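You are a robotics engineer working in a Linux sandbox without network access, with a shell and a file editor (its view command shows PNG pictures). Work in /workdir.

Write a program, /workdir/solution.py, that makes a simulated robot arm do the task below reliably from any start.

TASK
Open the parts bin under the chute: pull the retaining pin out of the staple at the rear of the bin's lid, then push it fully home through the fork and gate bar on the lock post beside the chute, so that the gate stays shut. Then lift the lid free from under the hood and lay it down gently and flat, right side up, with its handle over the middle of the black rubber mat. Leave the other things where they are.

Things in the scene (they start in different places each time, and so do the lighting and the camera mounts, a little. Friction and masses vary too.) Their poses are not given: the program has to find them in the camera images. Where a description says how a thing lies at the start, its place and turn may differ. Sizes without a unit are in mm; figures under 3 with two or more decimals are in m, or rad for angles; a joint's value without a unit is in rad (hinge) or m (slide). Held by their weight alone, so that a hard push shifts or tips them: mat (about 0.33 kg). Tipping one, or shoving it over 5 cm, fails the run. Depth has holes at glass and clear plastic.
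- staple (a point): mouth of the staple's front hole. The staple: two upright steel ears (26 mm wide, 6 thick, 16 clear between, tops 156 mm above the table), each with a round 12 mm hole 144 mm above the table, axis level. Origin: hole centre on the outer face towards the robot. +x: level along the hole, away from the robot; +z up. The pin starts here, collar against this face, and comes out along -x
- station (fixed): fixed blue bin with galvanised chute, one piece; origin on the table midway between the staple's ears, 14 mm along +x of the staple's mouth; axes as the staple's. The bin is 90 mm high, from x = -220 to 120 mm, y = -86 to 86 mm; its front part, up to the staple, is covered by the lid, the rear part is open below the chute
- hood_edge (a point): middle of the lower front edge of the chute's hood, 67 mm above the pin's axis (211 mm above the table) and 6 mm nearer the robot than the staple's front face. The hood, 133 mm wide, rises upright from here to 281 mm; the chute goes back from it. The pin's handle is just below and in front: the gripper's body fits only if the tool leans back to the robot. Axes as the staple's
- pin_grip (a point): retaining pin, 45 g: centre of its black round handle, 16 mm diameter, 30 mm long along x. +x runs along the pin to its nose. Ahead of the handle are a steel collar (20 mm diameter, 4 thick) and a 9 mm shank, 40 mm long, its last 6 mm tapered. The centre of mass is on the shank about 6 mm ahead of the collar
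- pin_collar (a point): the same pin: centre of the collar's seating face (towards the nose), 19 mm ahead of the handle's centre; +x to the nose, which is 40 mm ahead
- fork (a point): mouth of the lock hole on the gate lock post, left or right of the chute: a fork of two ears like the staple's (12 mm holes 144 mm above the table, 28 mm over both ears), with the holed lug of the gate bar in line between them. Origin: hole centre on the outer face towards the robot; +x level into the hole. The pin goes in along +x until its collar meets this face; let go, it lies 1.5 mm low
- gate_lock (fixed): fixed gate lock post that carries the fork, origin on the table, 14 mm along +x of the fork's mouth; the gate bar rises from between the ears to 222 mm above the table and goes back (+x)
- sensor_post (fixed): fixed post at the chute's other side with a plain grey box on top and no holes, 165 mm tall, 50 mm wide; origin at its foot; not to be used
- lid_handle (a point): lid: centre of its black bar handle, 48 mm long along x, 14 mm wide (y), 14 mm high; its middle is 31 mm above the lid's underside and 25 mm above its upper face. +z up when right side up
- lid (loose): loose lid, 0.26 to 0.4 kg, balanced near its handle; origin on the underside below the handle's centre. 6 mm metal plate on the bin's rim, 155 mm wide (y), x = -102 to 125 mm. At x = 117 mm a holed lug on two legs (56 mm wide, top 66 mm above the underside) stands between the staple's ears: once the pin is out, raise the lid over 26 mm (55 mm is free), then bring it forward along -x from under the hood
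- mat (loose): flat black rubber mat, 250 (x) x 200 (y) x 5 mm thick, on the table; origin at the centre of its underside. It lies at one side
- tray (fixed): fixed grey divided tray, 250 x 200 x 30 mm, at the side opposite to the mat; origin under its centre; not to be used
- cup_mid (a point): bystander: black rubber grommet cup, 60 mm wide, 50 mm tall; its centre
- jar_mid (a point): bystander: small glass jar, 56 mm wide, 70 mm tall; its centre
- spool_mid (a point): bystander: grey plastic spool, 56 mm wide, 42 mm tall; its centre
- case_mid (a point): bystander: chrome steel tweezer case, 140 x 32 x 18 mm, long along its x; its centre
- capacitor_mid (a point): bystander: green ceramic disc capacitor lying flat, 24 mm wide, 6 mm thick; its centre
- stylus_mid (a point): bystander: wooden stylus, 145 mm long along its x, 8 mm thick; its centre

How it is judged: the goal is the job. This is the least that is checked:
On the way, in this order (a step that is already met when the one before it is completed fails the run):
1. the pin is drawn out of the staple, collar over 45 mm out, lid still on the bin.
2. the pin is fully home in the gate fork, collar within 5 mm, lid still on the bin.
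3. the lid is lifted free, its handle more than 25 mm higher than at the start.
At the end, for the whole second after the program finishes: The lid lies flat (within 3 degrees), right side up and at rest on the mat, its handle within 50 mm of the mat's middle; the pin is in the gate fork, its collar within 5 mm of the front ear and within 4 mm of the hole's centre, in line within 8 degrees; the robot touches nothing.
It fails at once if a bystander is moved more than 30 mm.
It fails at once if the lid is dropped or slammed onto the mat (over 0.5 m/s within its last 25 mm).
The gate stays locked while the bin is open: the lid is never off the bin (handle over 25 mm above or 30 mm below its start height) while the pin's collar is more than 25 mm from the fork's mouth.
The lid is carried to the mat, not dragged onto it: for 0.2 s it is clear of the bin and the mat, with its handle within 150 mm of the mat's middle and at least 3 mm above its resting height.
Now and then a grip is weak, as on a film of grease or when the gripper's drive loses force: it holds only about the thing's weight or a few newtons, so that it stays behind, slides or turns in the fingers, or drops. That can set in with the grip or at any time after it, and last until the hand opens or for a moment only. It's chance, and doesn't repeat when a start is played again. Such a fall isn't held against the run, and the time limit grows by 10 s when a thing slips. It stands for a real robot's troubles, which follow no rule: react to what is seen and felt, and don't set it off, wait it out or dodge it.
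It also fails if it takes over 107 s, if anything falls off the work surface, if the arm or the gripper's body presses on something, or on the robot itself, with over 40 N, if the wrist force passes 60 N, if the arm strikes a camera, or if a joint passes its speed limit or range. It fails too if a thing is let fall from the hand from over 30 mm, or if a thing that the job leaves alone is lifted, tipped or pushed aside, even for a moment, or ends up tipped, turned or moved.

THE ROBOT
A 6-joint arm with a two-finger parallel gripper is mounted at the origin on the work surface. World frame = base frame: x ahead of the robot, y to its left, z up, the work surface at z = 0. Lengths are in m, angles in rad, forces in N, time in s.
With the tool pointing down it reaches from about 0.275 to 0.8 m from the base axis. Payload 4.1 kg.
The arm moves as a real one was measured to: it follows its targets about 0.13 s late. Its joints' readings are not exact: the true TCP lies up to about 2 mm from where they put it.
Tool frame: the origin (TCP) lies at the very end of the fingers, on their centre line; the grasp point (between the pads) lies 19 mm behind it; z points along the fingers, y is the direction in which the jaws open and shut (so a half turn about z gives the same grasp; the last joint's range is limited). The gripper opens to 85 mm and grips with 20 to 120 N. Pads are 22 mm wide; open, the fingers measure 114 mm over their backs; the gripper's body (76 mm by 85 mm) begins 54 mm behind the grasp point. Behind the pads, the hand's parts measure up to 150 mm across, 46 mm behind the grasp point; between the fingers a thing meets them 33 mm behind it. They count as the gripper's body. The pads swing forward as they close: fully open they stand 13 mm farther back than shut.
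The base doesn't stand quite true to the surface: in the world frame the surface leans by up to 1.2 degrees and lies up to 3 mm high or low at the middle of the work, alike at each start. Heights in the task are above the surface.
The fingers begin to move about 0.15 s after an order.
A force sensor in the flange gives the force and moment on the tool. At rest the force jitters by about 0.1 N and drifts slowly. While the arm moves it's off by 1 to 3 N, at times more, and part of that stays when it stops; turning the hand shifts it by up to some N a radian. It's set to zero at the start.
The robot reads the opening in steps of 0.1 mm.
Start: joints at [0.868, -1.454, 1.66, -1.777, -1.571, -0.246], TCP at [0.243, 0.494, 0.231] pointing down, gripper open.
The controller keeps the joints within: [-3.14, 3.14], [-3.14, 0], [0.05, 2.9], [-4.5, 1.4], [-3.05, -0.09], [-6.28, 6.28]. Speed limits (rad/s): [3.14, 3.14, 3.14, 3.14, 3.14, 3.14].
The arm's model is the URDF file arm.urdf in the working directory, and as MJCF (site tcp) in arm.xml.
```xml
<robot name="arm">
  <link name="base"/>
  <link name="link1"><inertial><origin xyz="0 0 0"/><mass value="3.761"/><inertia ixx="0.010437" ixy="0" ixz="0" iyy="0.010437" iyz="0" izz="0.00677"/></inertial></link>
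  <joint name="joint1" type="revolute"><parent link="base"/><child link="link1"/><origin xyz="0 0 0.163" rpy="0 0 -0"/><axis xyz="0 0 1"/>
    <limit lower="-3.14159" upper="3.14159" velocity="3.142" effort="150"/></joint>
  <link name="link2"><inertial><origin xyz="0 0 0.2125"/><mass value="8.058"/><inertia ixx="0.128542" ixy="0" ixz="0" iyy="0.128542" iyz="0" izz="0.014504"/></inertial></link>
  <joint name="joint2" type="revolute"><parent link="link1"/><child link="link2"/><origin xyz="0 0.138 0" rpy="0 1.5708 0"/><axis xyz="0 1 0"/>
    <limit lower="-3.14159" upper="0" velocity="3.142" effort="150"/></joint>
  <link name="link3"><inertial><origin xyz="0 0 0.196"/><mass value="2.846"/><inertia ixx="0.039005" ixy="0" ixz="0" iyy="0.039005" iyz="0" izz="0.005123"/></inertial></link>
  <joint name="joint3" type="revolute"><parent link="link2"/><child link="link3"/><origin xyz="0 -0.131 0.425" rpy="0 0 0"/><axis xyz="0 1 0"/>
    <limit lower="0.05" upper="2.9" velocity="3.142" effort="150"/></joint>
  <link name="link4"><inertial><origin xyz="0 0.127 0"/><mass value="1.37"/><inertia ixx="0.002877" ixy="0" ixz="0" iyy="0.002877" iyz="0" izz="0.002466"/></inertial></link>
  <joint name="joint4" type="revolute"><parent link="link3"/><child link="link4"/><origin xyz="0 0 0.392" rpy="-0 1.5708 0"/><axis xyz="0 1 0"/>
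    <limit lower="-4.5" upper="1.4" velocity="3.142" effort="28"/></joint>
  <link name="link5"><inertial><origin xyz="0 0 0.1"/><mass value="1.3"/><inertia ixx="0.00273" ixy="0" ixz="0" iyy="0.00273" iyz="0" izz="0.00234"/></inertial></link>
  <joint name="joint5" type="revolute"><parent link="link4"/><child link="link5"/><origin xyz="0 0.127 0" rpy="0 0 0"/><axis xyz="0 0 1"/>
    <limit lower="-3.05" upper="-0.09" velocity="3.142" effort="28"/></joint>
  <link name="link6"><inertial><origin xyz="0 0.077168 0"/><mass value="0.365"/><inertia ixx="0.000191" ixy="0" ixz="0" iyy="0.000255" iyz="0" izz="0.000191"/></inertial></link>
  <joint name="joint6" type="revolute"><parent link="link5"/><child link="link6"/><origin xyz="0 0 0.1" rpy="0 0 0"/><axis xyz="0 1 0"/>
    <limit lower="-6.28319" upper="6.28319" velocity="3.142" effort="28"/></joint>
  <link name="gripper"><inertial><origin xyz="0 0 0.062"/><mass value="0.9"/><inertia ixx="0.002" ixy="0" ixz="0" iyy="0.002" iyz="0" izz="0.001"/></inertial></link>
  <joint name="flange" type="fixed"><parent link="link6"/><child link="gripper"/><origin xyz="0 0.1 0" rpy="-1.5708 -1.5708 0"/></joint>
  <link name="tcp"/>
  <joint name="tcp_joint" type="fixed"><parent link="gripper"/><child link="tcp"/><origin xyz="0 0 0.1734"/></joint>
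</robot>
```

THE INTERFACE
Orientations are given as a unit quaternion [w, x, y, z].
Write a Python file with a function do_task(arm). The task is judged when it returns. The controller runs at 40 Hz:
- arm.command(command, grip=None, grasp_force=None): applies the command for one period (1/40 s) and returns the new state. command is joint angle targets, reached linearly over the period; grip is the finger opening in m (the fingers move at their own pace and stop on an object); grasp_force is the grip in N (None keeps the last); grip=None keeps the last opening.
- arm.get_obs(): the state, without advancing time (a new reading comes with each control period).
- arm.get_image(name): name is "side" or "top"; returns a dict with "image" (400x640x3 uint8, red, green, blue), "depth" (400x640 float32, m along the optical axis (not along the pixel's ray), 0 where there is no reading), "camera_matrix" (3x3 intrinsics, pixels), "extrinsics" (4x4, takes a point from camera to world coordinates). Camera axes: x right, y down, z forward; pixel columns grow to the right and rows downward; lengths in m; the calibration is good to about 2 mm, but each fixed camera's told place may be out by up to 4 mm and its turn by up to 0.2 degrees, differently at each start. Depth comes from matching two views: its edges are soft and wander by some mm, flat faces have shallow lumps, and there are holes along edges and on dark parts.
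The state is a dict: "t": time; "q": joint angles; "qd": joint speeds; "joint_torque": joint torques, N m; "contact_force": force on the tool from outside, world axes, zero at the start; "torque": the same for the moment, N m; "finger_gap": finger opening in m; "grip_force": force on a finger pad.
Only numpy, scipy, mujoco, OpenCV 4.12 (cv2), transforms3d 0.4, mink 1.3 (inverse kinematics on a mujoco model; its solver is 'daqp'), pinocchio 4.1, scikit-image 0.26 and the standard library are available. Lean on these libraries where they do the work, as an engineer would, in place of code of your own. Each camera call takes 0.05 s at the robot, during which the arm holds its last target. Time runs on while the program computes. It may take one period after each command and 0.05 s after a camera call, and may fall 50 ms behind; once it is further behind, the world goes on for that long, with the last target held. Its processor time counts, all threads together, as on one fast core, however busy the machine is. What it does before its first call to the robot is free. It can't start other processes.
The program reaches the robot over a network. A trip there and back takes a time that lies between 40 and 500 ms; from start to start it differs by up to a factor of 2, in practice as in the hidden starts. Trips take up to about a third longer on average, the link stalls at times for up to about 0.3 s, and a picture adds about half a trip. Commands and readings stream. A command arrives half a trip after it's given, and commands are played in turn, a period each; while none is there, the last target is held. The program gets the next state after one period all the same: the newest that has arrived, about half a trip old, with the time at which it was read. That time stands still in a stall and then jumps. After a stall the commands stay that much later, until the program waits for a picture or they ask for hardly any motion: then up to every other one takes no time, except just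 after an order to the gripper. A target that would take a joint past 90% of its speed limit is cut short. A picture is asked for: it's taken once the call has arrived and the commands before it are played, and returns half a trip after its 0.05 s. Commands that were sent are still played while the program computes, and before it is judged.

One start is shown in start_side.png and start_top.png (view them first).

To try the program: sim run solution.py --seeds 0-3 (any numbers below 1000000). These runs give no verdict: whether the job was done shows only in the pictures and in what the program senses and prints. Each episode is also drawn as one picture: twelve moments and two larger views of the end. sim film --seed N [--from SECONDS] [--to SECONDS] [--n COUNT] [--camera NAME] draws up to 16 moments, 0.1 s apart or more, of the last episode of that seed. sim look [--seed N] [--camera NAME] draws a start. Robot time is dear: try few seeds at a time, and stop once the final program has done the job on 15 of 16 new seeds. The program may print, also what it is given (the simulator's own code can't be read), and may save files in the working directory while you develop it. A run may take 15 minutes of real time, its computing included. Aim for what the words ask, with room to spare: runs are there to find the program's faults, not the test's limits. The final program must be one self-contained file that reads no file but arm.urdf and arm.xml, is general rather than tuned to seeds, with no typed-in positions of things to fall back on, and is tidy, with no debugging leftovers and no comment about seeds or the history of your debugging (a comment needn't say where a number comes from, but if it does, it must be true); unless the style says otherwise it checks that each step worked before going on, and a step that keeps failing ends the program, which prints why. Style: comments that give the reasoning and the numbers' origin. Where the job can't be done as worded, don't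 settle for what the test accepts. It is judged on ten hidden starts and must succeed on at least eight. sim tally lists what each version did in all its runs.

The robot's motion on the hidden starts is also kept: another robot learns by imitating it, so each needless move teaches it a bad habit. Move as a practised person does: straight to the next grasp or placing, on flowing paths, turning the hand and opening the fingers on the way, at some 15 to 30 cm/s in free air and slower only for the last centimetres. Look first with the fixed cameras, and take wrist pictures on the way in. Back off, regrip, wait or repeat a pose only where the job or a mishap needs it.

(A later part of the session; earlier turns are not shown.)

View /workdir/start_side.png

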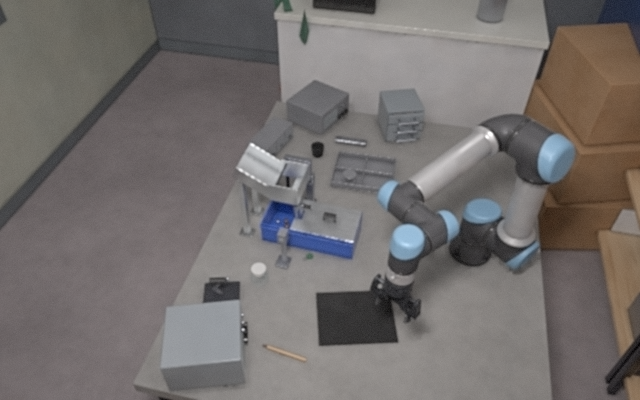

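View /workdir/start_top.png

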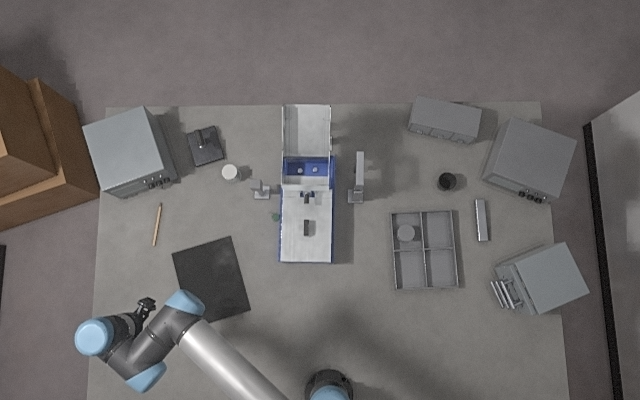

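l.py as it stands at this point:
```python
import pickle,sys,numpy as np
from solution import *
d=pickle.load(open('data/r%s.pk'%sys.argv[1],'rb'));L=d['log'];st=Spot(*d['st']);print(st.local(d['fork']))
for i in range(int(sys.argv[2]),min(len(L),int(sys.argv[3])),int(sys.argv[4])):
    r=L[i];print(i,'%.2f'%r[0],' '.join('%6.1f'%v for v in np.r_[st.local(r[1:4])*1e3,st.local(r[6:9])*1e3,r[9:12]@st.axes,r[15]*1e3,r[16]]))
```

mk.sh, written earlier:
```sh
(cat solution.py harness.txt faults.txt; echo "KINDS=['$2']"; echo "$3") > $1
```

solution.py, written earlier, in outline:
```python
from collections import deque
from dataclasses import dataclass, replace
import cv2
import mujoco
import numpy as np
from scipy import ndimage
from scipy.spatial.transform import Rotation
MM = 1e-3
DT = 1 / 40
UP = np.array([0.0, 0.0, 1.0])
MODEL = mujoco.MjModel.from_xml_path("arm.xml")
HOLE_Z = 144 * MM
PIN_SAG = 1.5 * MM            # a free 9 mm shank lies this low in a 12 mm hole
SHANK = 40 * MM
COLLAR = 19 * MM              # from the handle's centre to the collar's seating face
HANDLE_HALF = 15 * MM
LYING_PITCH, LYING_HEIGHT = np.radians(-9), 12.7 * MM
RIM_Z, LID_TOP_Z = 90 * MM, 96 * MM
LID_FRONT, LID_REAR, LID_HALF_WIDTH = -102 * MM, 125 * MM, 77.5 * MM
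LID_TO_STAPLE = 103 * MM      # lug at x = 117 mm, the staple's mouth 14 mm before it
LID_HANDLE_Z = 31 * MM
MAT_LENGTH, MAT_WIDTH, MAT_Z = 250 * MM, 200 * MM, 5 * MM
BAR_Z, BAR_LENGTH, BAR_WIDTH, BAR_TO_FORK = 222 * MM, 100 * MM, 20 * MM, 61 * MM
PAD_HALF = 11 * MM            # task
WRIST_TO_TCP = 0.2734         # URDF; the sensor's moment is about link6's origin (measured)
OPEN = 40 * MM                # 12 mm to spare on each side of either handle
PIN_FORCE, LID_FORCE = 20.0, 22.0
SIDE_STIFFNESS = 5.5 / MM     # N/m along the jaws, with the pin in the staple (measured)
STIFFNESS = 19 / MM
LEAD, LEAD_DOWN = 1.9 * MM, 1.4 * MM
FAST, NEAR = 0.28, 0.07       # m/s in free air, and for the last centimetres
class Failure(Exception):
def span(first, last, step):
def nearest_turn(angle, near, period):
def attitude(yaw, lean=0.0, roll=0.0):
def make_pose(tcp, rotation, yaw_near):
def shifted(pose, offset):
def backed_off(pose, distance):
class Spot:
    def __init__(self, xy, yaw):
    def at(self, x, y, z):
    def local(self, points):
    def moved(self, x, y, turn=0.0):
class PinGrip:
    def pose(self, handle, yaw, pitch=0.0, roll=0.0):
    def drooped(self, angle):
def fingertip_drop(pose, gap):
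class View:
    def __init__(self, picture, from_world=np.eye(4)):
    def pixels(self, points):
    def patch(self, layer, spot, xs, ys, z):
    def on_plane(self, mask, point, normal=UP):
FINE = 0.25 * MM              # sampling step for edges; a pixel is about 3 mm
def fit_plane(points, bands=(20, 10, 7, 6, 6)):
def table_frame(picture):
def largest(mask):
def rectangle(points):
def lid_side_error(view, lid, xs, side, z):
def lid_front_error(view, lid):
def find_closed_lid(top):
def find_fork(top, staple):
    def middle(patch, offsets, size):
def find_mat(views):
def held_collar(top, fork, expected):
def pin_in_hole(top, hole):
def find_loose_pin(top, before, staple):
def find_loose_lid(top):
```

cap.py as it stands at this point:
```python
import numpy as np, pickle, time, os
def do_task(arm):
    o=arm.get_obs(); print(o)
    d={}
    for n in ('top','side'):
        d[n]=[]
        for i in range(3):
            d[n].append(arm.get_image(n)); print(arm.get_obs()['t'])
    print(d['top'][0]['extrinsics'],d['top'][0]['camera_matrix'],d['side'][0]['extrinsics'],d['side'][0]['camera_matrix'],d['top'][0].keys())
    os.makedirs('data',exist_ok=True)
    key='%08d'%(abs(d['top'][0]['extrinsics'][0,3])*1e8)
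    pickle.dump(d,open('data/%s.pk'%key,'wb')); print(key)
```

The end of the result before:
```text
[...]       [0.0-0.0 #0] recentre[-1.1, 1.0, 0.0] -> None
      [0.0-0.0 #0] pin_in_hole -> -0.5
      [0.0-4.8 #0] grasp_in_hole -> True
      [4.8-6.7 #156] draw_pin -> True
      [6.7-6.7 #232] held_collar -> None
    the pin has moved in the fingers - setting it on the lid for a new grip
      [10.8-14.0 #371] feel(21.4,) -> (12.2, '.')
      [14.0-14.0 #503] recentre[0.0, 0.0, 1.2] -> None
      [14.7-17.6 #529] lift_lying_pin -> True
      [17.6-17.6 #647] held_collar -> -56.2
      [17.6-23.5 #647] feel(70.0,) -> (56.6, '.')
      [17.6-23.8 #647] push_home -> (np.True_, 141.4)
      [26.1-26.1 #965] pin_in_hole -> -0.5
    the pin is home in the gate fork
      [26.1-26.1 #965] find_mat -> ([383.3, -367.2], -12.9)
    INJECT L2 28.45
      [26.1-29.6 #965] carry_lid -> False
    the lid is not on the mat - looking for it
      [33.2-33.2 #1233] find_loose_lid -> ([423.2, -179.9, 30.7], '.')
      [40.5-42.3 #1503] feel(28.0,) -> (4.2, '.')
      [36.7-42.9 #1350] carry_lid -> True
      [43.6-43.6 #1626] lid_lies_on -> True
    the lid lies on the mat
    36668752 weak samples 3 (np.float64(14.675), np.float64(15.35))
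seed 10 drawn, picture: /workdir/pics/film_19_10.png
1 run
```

```bash
cd /workdir; sim film --seed 7 --from 22 --to 25.7 --n 12 --camera side; sim film --seed 9 --from 19.8 --to 25.9 --n 12 --camera top
```

View /workdir/pics/film_18_7.png

View /workdir/pics/film_17_9.png

```text
picture: /workdir/pics/part_1_7.png
picture: /workdir/pics/part_2_9.png
```

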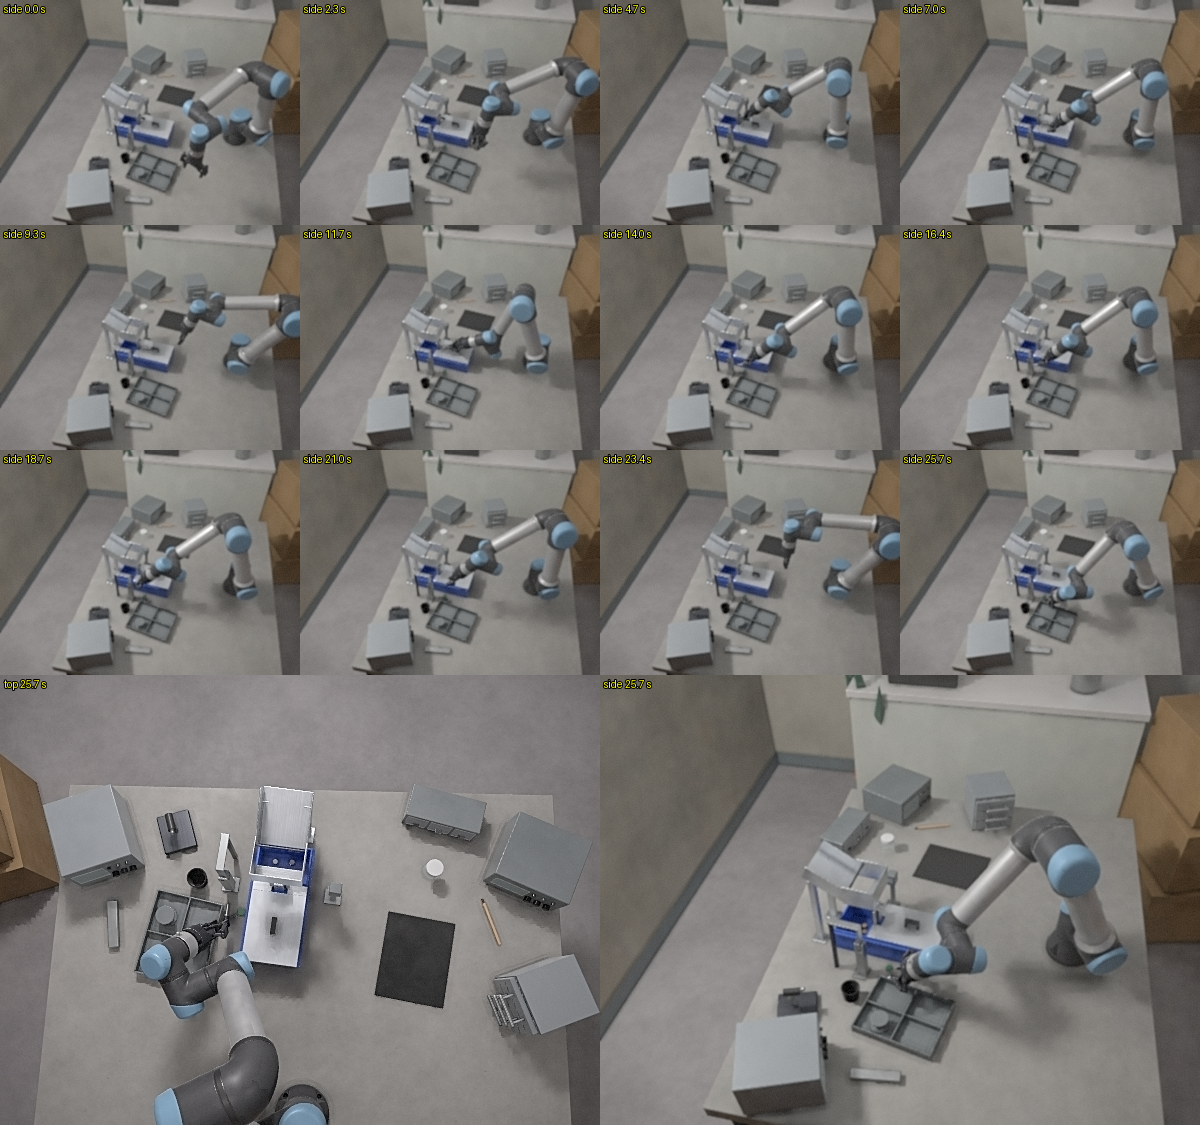

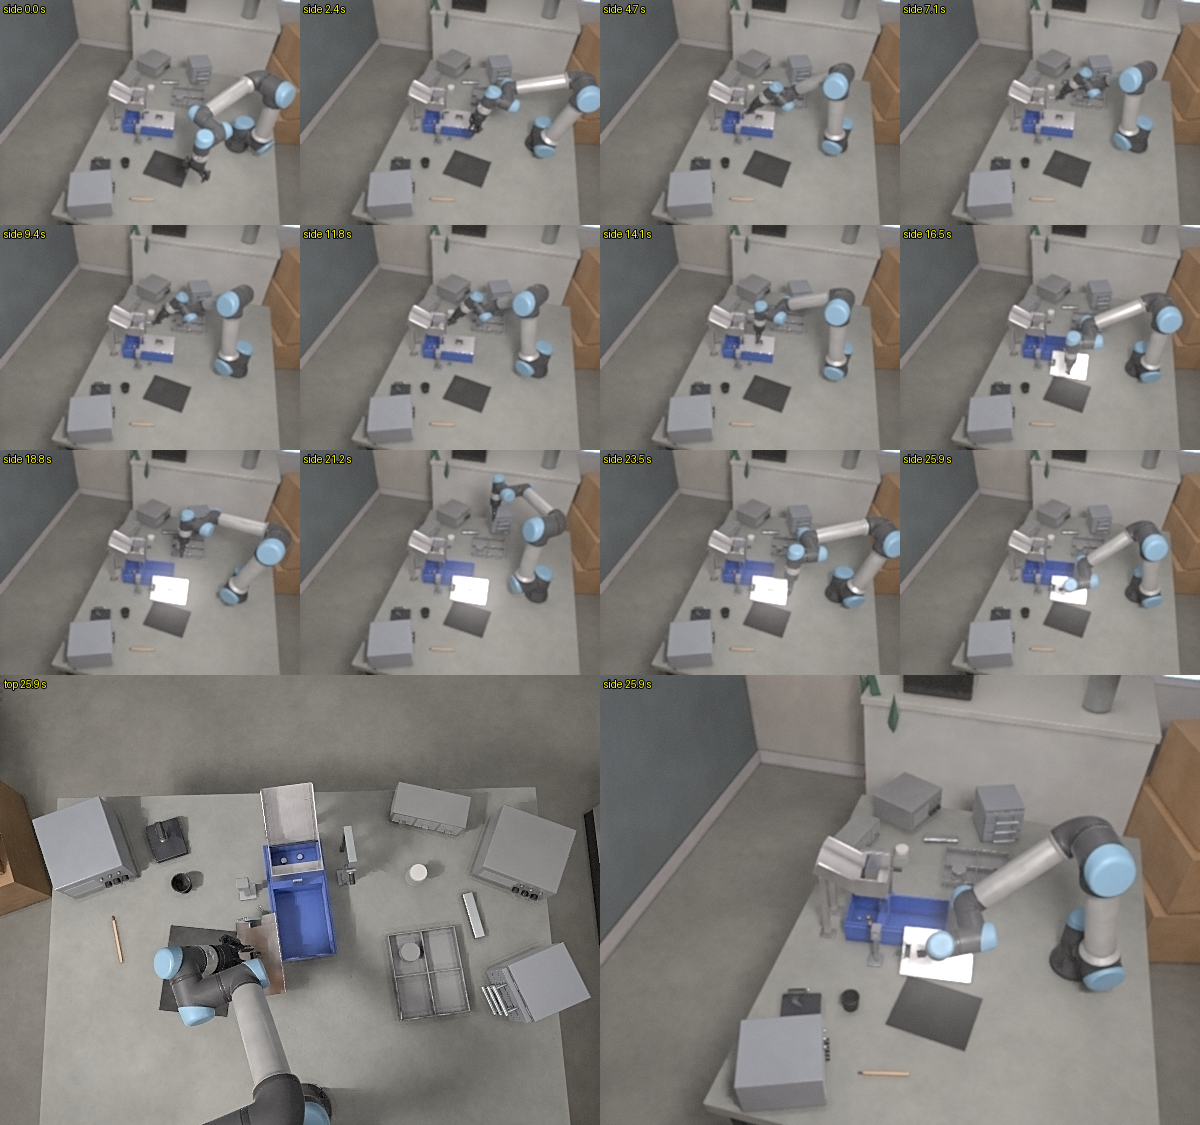

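```bash
cd /workdir; python3 - <<'E'
s=open('harness.txt').read()
i=s.index("    key='%08d'");tail=s[i:]
s=s[:i]+"    finally: save(spy)\ndef save(spy):\n"+tail
s=s.replace("        return o\n","        if np.linalg.norm(o['contact_force'])>40 and not hasattr(s,'sv'): s.sv=1\n        s.qs=getattr(s,'qs',[]);s.qs.append(q)\n        return o\n").replace("marks=[]","qs=np.array(spy.qs)")
s=s.replace("    for n in ('recentre','feel')","    _wrap(Job,'reach_for_lid',spy);_wrap(None,'obstruction',spy) if 'OBS' in globals() else 0\n    for n in ('recentre','feel')")
open('harness.txt','w').write(s)
E
sh mk.sh f1.py stay OBS=1;sh mk.sh f3.py L1; sim run f1.py --seeds 7 >o1 & sim run f3.py --seeds 9 >o3; wait; cat o1 o3; ls -t data | head -3
```

```text
seed 7: ran (39.15 s, 0.06 s of it while the program computed)
  peaks (forces smoothed over 0.04 s; joint_speed as a share of its limit): {'wrist_N': 50.78, 'joint_speed': 0.9}
  printed:
      [0.0-0.0 #0] recentre[1.4, 0.4, 0.0] -> None
      [0.0-0.0 #0] pin_in_hole -> -0.3
      [4.6-4.6 #147] recentre[0.2, 1.5, 0.0] -> None
      [0.0-4.7 #0] grasp_in_hole -> True
    INJECT stay 5.0833
      [4.7-6.3 #154] draw_pin -> False
      [7.9-7.9 #280] pin_in_hole -> None
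      [7.9-7.9 #280] pin_in_hole -> 39.0
    the pin is in the staple, 39 mm out
      [7.9-12.1 #280] grasp_in_hole -> True
      [12.1-13.5 #428] draw_pin -> True
      [13.5-13.5 #482] held_collar -> None
    the pin has moved in the fingers - setting it on the lid for a new grip
      [17.6-18.5 #621] feel(21.3,) -> (5.2, '.')
      [19.4-22.4 #692] lift_lying_pin -> True
      [22.4-22.4 #810] held_collar -> -55.7
      [22.4-27.4 #810] feel(70.0,) -> (53.6, '.')
      [22.4-27.7 #810] push_home -> (np.True_, 145.4)
      [28.2-30.0 #1022] reach_for_lid -> None
      [30.0-30.0 #1095] pin_in_hole -> 1.2
    the pin is home in the gate fork
      [30.0-30.0 #1095] find_mat -> ([434.1, -321.5], -9.2)
      [34.4-35.9 #1249] feel(23.5,) -> (3.3, '.')
      [30.0-36.4 #1095] carry_lid -> True
      [37.2-37.2 #1361] lid_lies_on -> True
    the lid lies on the mat
    32814577 weak samples 0 
seed 7 drawn, picture: /workdir/pics/film_21_7.png
1 run
seed 9: ran (32.19 s, 0.05 s of it while the program computed)
  peaks (forces smoothed over 0.04 s; joint_speed as a share of its limit): {'wrist_N': 37.61, 'joint_speed': 0.42}
  printed:
      [0.0-0.0 #0] recentre[-1.2, 1.5, 0.0] -> None
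      [0.0-0.0 #0] pin_in_hole -> 0.5
      [0.0-4.5 #0] grasp_in_hole -> True
      [4.5-6.4 #153] draw_pin -> True
      [6.4-6.4 #229] held_collar -> -60.5
      [6.4-10.8 #229] feel(74.5,) -> (56.6, '.')
      [6.4-11.1 #229] push_home -> (np.True_, 144.6)
      [11.5-13.3 #419] reach_for_lid -> None
      [13.3-13.3 #492] pin_in_hole -> 1.2
    the pin is home in the gate fork
      [13.3-13.3 #492] find_mat -> ([408.6, 300.5], -8.9)
    INJECT L1 15.3583
      [13.3-16.4 #492] carry_lid -> False
    the lid is not on the mat - looking for it
      [19.8-19.8 #736] find_loose_lid -> None
      [23.2-23.2 #859] find_loose_lid -> ([427.4, 129.2, 77.5], '.')
      [23.2-25.5 #859] reach_for_lid -> None
    the grip on the lid is weak - gripping again
      [28.6-29.2 #1054] feel(28.0,) -> (1.0, '.')
      [25.5-29.6 #932] carry_lid -> True
      [30.4-30.4 #1125] lid_lies_on -> True
    the lid lies on the mat
    33907997 weak samples 12 (np.float64(4.3917), np.float64(26.2167))
seed 9 drawn, picture: /workdir/pics/film_20_9.png
1 run
r32814577.pk
r33907997.pk
r36668752.pk
```

```bash
cd /workdir; cat > t7.py <<'E'
from solution import *
import pickle
np.set_printoptions(precision=2,suppress=True,linewidth=200)
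d=pickle.load(open('data/r32814577.pk','rb'));q=d['qs'];v=abs(np.diff(q,axis=0))*40
print(np.flatnonzero(v.max(1)>1.7),v.max(0));i=v.max(1).argmax();print(q[i-10:i+12:3],d['log'][i-10:i+12:3,1:6])
F=np.linalg.norm(d['log'][:,9:12],axis=1);print([(i,round(F[i])) for i in range(3,len(F)-3) if F[i]>18 and F[i]==F[max(0,i-30):i+30].max()])
o=[]
for k,ii in (('32814577',(1,2)),('33907997',(3,4)),('36668752',(4,))):
  d=pickle.load(open(f'data/r{k}.pk','rb'))
  V=[View(p,d['from_world']) for i,n,p in d['pics'] if n=='top']
  for i in ii:
    top=V[i];c=top.pixels(Spot(*d['st']).at(-.15,0.0,.05)).astype(int)
    s=np.s_[c[1]-70:c[1]+70,c[0]-90:c[0]+90]
    o.append(np.hstack([cv2.resize(top.rgb[s][...,::-1].astype(np.uint8),None,fx=3,fy=3),cv2.resize(cv2.applyColorMap(np.clip(np.nan_to_num(top.height)[s]*1500,0,255).astype(np.uint8),cv2.COLORMAP_TURBO),None,fx=3,fy=3,interpolation=0)]))
    r=find_loose_lid(top);print(k,r and (r[0]*1e3,np.degrees(make_pose(*r,0)[3:])))
cv2.imwrite('a.png',np.vstack(o[:4]))
E
python3 t7.py; python3 l.py 32814577 150 490 8; python3 l.py 32814577 560 700 6; python3 l.py 33907997 915 1090 6
```

View /workdir/a.png

```text
[292 293 294 295 296 297 298 299 300 301 302 303 304 305 306 307 308 309 310 311 312 313 314 315 316 317 318 319] [0.72 1.66 0.83 3.18 0.53 0.68]
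[[-0.04 -2.04  2.4  -2.42 -1.62  0.05]
 [-0.04 -2.01  2.46 -2.61 -1.62  0.05]
 [-0.04 -1.95  2.52 -2.81 -1.63  0.04]
 [-0.04 -1.87  2.57 -3.03 -1.63  0.04]
 [-0.04 -1.76  2.61 -3.27 -1.63  0.03]
 [-0.04 -1.64  2.63 -3.49 -1.63  0.03]
 [-0.04 -1.53  2.63 -3.64 -1.63  0.02]
 [-0.05 -1.45  2.61 -3.71 -1.63  0.02]] [[ 0.39  0.1   0.21 -0.11  0.5 ]
 [ 0.41  0.1   0.2  -0.11  0.59]
 [ 0.42  0.1   0.2  -0.11  0.68]
 [ 0.44  0.1   0.19 -0.11  0.76]
 [ 0.45  0.09  0.18 -0.11  0.85]
 [ 0.47  0.09  0.17 -0.11  0.92]
 [ 0.48  0.09  0.17 -0.11  0.97]
 [ 0.49  0.09  0.16 -0.11  0.98]]
[(689, 53), (1001, 20), (1320, 28)]
32814577 (array([526.23,  89.22, 120.46]), array([ 0.14, -0.1 , -0.25]))
32814577 (array([505.21,  88.11, 120.47]), array([-5.23,  0.67,  0.08]))
33907997 None
33907997 (array([427.36, 129.24,  77.49]), array([-42.13,  29.2 , -22.7 ]))
36668752 (array([ 423.22, -179.88,   30.72]), array([-15.09,  -0.88,   0.78]))
[-0.00223797  0.1526851   0.        ]
150 4.66  -19.5   -0.5  136.0  -19.5   -1.2  136.2   -2.9   -0.3    2.3   14.9   23.5
158 4.86  -20.8    0.0  136.0  -19.5   -1.2  136.2   -2.9    0.1    2.6   14.9   23.5
166 5.07  -32.6    0.0  136.2  -19.5   -0.8  136.2   -2.5   -2.3    1.4   14.9   23.2
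174 5.25  -46.6    0.0  136.4  -19.8   -0.1  136.0   -0.4   -2.5    1.0   14.9   23.1
182 5.42  -60.6    0.0  136.6  -27.4   -0.0  136.0   -0.5   -1.6   -0.2   14.9   23.0
190 5.67  -74.2    3.7  142.1  -42.6    0.0  136.3   -0.0   -2.5    0.0   29.4    0.0
198 5.87  -80.9   27.0  149.7  -56.2    0.0  136.6   -0.6   -1.9    0.9   30.0    0.0
206 6.06  -80.0   66.6  145.9  -68.4    1.2  138.4   -1.1   -2.1   -0.9   13.0    0.0
214 6.27  -79.5   86.5  144.0  -77.9   11.5  147.0   -1.6   -2.8    2.0    0.0    0.0
222 6.46  -81.7   86.5  147.1  -80.1   47.1  147.8   -0.8   -2.5    0.2    0.0    0.0
230 6.66  -96.0   86.5  166.8  -79.6   80.7  144.6   -0.3   -1.2    1.2    0.0    0.0
238 6.86 -109.7   85.7  199.7  -80.8   86.2  145.6   -0.3   -1.9    0.6   18.3    0.0
246 7.06 -141.3   71.8  224.8  -89.7   86.4  157.8   -1.8   -2.1    0.6   40.0    0.0
254 7.24 -191.5   49.1  233.0 -104.3   86.3  184.9   -1.0   -1.7    0.4   40.0    0.0
262 7.46 -242.0   26.2  240.9 -125.5   78.7  216.4   -0.2   -1.6    0.4   40.0    0.0
270 7.64 -287.7    5.5  248.1 -166.1   60.1  228.6    1.0   -1.0   -0.5   40.0    0.0
278 7.87 -300.0    0.0  250.0 -222.6   34.3  237.8    0.9   -0.4    1.2   40.0    0.0
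286 8.61 -295.0    0.0  247.6 -300.0    0.0  250.0    0.6   -2.3   -0.2   40.0    0.0
294 8.80 -263.4    0.0  232.0 -300.0    0.0  250.0    0.5   -1.8   -0.3   40.0    0.0
302 9.00 -224.5    0.0  212.8 -296.8    0.0  248.6   -0.2   -1.1    0.4   40.0    0.0
310 9.19 -185.5    0.0  193.6 -274.8    0.0  237.8    0.3   -1.2    0.2   40.0    0.0
318 9.40 -146.9    0.0  174.1 -237.3    0.1  219.1   -1.6   -1.7    0.7   40.0    0.0
326 9.60 -112.1    0.0  152.8 -197.5    0.2  199.9   -2.4   -0.2    1.5   40.0    0.0
334 9.81  -80.6    0.0  132.0 -158.7    0.3  181.0   -2.5   -2.7    0.4   40.0    0.0
342 10.01  -63.3    0.0  120.6 -126.2    0.1  161.6   -2.0   -0.6    0.8   40.0    0.0
350 10.21  -56.5    0.0  116.1  -99.3    0.0  144.5   -2.4   -1.6    0.0   40.0    0.0
358 10.39  -56.2    0.0  115.9  -70.2   -0.1  125.1   -2.5   -2.6    1.1   40.0    0.0
366 10.60  -56.2    0.0  115.9  -59.0   -0.0  117.7   -1.7   -2.1    0.5   40.0    0.0
374 10.81  -56.2    0.0  115.9  -56.3   -0.0  115.9   -2.2   -2.1    0.8   38.6    0.0
382 11.01  -56.2    0.0  115.9  -56.2    0.0  115.9   -2.1   -2.0    0.9   13.8   20.1
390 11.20  -56.2    0.0  116.3  -56.2   -0.0  115.9   -2.2   -2.1    1.0   13.8   20.1
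398 11.37  -56.7    0.0  120.7  -56.2   -0.0  115.9   -2.1   -2.2    0.9   13.8   20.1
406 11.37  -57.4    0.0  126.7  -56.2   -0.0  115.9   -2.1   -2.2    0.9   13.8   20.1
414 11.80  -58.1    0.0  132.6  -56.3    0.0  116.7   -1.5   -2.4    0.6   13.8   20.0
422 11.93  -58.5    0.0  135.9  -56.4   -0.0  116.9   -1.3   -2.0   -0.2   13.8   20.0
430 12.20  -58.8    0.0  136.0  -56.7    0.0  123.3   -1.2   -1.8   -0.3   13.8   20.1
438 12.41  -68.0    0.6  137.4  -57.3    0.0  129.6   -0.8   -1.9   -0.7   13.8   20.0
446 12.61  -79.6   12.3  148.7  -58.0    0.0  134.9   -0.3   -1.8   -0.5   13.8   20.0
454 12.80  -80.5   48.0  147.8  -58.6    0.0  136.0   -0.4   -1.6   -0.1   13.8   20.0
462 12.97  -79.4   87.8  143.9  -63.5    0.1  136.4    0.6   -1.8    1.3   13.8   20.0
470 13.21  -78.4  127.6  140.0  -76.6    8.1  145.3   -1.4   -3.4   -0.1   13.8   20.0
478 13.40  -77.8  152.1  137.6  -80.2   38.8  148.4   -1.9   -3.7   -0.3   13.8   20.0
486 14.29  -78.5  152.7  138.6  -77.8  152.6  137.4   -1.1   -2.7   -0.0   13.8   20.0
[-0.00223797  0.1526851   0.        ]
560 16.13 -141.2   42.0  150.8 -124.3   42.4  168.8   -1.2   -1.5   -0.1   13.8   20.0
566 16.30 -146.2   42.0  145.3 -129.6   42.0  163.2   -1.4   -2.0    0.5   13.8   20.0
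572 16.44 -151.3   42.0  139.8 -134.4   42.0  158.0   -0.8   -2.1    0.3   13.8   20.0
578 16.60 -156.4   42.0  134.2 -139.8   42.0  152.2   -1.0   -2.1    0.4   13.8   20.0
584 16.73 -161.5   42.0  128.7 -143.4   42.0  148.2   -0.5   -1.5    0.6   13.8   20.0
590 16.89 -166.5   42.0  123.2 -149.6   42.0  141.5   -0.8   -2.4    0.3   13.8   20.0
596 17.05 -171.5   42.0  117.8 -155.0   42.0  135.6   -0.6   -1.4   -0.0   13.8   20.0
602 17.20 -174.6   42.0  114.5 -158.9   42.0  131.4    0.1   -1.8    2.2   13.8   20.2
608 17.34 -175.0   42.0  114.0 -164.4   42.0  125.5    0.0   -2.0    2.4   13.8   20.1
614 17.49 -175.0   42.0  114.0 -169.7   42.0  119.7   -0.0   -2.4    0.8   13.6   19.9
620 17.63 -175.0   42.0  114.0 -173.4   42.0  115.8   -0.1   -2.1    2.2   13.5   19.5
626 17.76 -175.0   42.0  111.8 -174.5   42.0  114.6   -0.2   -1.7    2.1   13.5   19.8
632 17.94 -175.0   42.0  108.8 -174.8   42.0  114.3   -0.3   -1.5    2.2   13.5   19.7
638 18.10 -175.0   42.0  106.0 -174.8   42.0  114.1   -1.0   -1.8    2.5   13.5   19.9
644 18.21 -175.0   42.0  104.9 -174.8   42.0  112.7   -1.9   -2.1    6.7   13.4   19.5
650 18.39 -175.0   42.0  104.5 -174.5   42.1  109.9   -2.7   -2.0    9.4   13.2   19.5
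656 18.51 -175.0   42.0  108.7 -174.2   42.1  108.2   -4.8   -2.0   21.3   13.1   25.2
662 18.66 -175.0   42.0  106.0 -173.4   42.2  107.7   -6.5   -2.4   28.9   13.1   21.5
668 18.84 -175.0   42.0  102.0 -173.1   42.3  107.6   -4.9   -1.9   28.5   13.1   21.3
674 19.00 -175.0   42.0  101.7 -174.2   42.1  108.8    0.3   -2.3    5.5   13.1   22.3
680 19.15 -175.0   42.0  101.7 -173.9   42.1  108.0   -4.2   -2.6   25.7   13.1   23.5
686 19.28 -175.0   42.0  101.7 -172.4   42.3  106.9   -9.3   -2.4   47.4   13.1   22.6
692 19.44 -175.0   42.0  101.7 -172.7   42.4  105.4   -1.5   -2.8   -0.9   20.3    0.0
698 19.60 -175.0   42.0  101.7 -175.0   42.0  101.8   -0.6   -1.6    0.5   24.0    0.0
[ 0.00605168 -0.14885198  0.        ]
915 25.18 -194.6  147.8   79.5 -201.7  182.6  121.5   -2.9    0.2    0.9   40.0    0.0
921 25.32 -194.4  141.8   71.4 -195.6  165.1  101.9   -3.7   -0.1    0.2   40.0    0.0
927 25.48 -194.4  139.4   68.0 -194.7  153.0   86.2   -3.2   -0.8    1.2   40.0    0.0
933 25.62 -194.4  139.2   67.8 -193.3  145.5   77.1   -2.4   -0.0    1.8   40.0    0.6
939 25.77 -194.4  139.2   67.8 -194.3  140.9   70.2   -2.5    0.8    4.0   40.0    1.8
945 25.93 -194.4  139.2   67.8 -194.1  139.4   68.4   -2.1    1.1    4.2   40.0    2.0
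951 26.07 -194.4  139.2   67.8 -193.9  139.4   68.4   -3.5    4.3    9.8   37.7   18.7
957 26.22 -194.4  139.2   70.4 -194.0  139.4   68.4   -3.4    1.5    4.4   39.1    3.3
963 26.36 -194.4  139.2   81.6 -193.9  139.5   68.4   -3.0    4.9    9.4   37.4   18.6
969 26.51 -194.4  139.2   96.6 -194.1  139.4   68.8   -3.5    1.3    3.4   36.3   19.0
975 26.68 -194.4  139.2  111.6 -194.5  139.4   75.2   -2.5    0.7   -0.1   25.9   19.0
981 26.82 -194.4  139.2  126.6 -194.8  139.2   87.2   -3.1   -3.0   -2.8   18.4   20.1
987 26.96 -194.6  139.3  141.5 -194.7  139.2  102.8   -1.5   -3.0   -2.3   13.3   23.2
993 27.12 -198.0  146.5  152.0 -194.7  139.1  117.0   -3.2   -1.4   -4.1   13.3   23.1
999 27.27 -201.0  178.2  154.0 -194.7  139.2  132.8   -2.6   -1.4   -3.1   13.3   23.0
1005 27.43 -201.1  220.0  153.9 -196.2  141.5  146.2   -2.6   -3.8   -3.7   13.3   23.0
1011 27.55 -200.2  260.3  148.4 -199.2  157.2  152.3   -3.9   -4.5   -3.6   13.3   23.0
1017 27.73 -197.1  295.4  129.1 -200.5  197.4  153.8   -4.5    0.0   -3.2   13.3   23.0
1023 27.88 -194.8  316.0  102.9 -200.3  238.3  152.0   -3.4   -0.7   -3.2   13.3   23.0
1029 28.02 -194.5  318.6   73.9 -198.4  274.2  140.9   -2.5   -1.1   -3.3   13.3   23.0
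1035 28.17 -194.5  318.6   51.8 -195.7  305.3  117.2   -2.4    0.1   -1.6   13.3   23.0
1041 28.32 -194.5  318.6   39.9 -194.6  317.0   87.8   -1.2   -1.1   -3.5   13.3   23.0
1047 28.45 -194.5  318.6   33.1 -194.7  318.4   65.6   -2.2   -1.3   -3.3   13.3   23.0
1053 28.62 -194.5  318.6   32.0 -194.8  318.5   46.3   -2.1   -1.7   -3.6   13.3   23.0
1059 28.77 -194.5  318.6   30.6 -194.7  318.5   36.4   -2.2   -1.1   -2.8   13.3   23.0
1065 28.93 -194.5  318.6   29.9 -194.7  318.6   32.5   -3.8   -1.4   -1.1   13.3   23.3
1071 29.07 -194.5  318.6   29.7 -194.6  318.7   31.3   -3.6   -0.8   -0.2   13.3   23.3
1077 29.23 -194.5  318.6   30.7 -194.6  318.7   30.5  -12.5   -4.5   17.1   13.3   25.2
1083 29.37 -194.5  318.6   30.7 -194.5  318.7   30.5  -15.5   -5.6   23.1   13.3   25.9
1089 29.52 -194.5  318.6   30.7 -194.6  318.7   30.7   -4.6   -1.4    1.4   13.3   23.5
```

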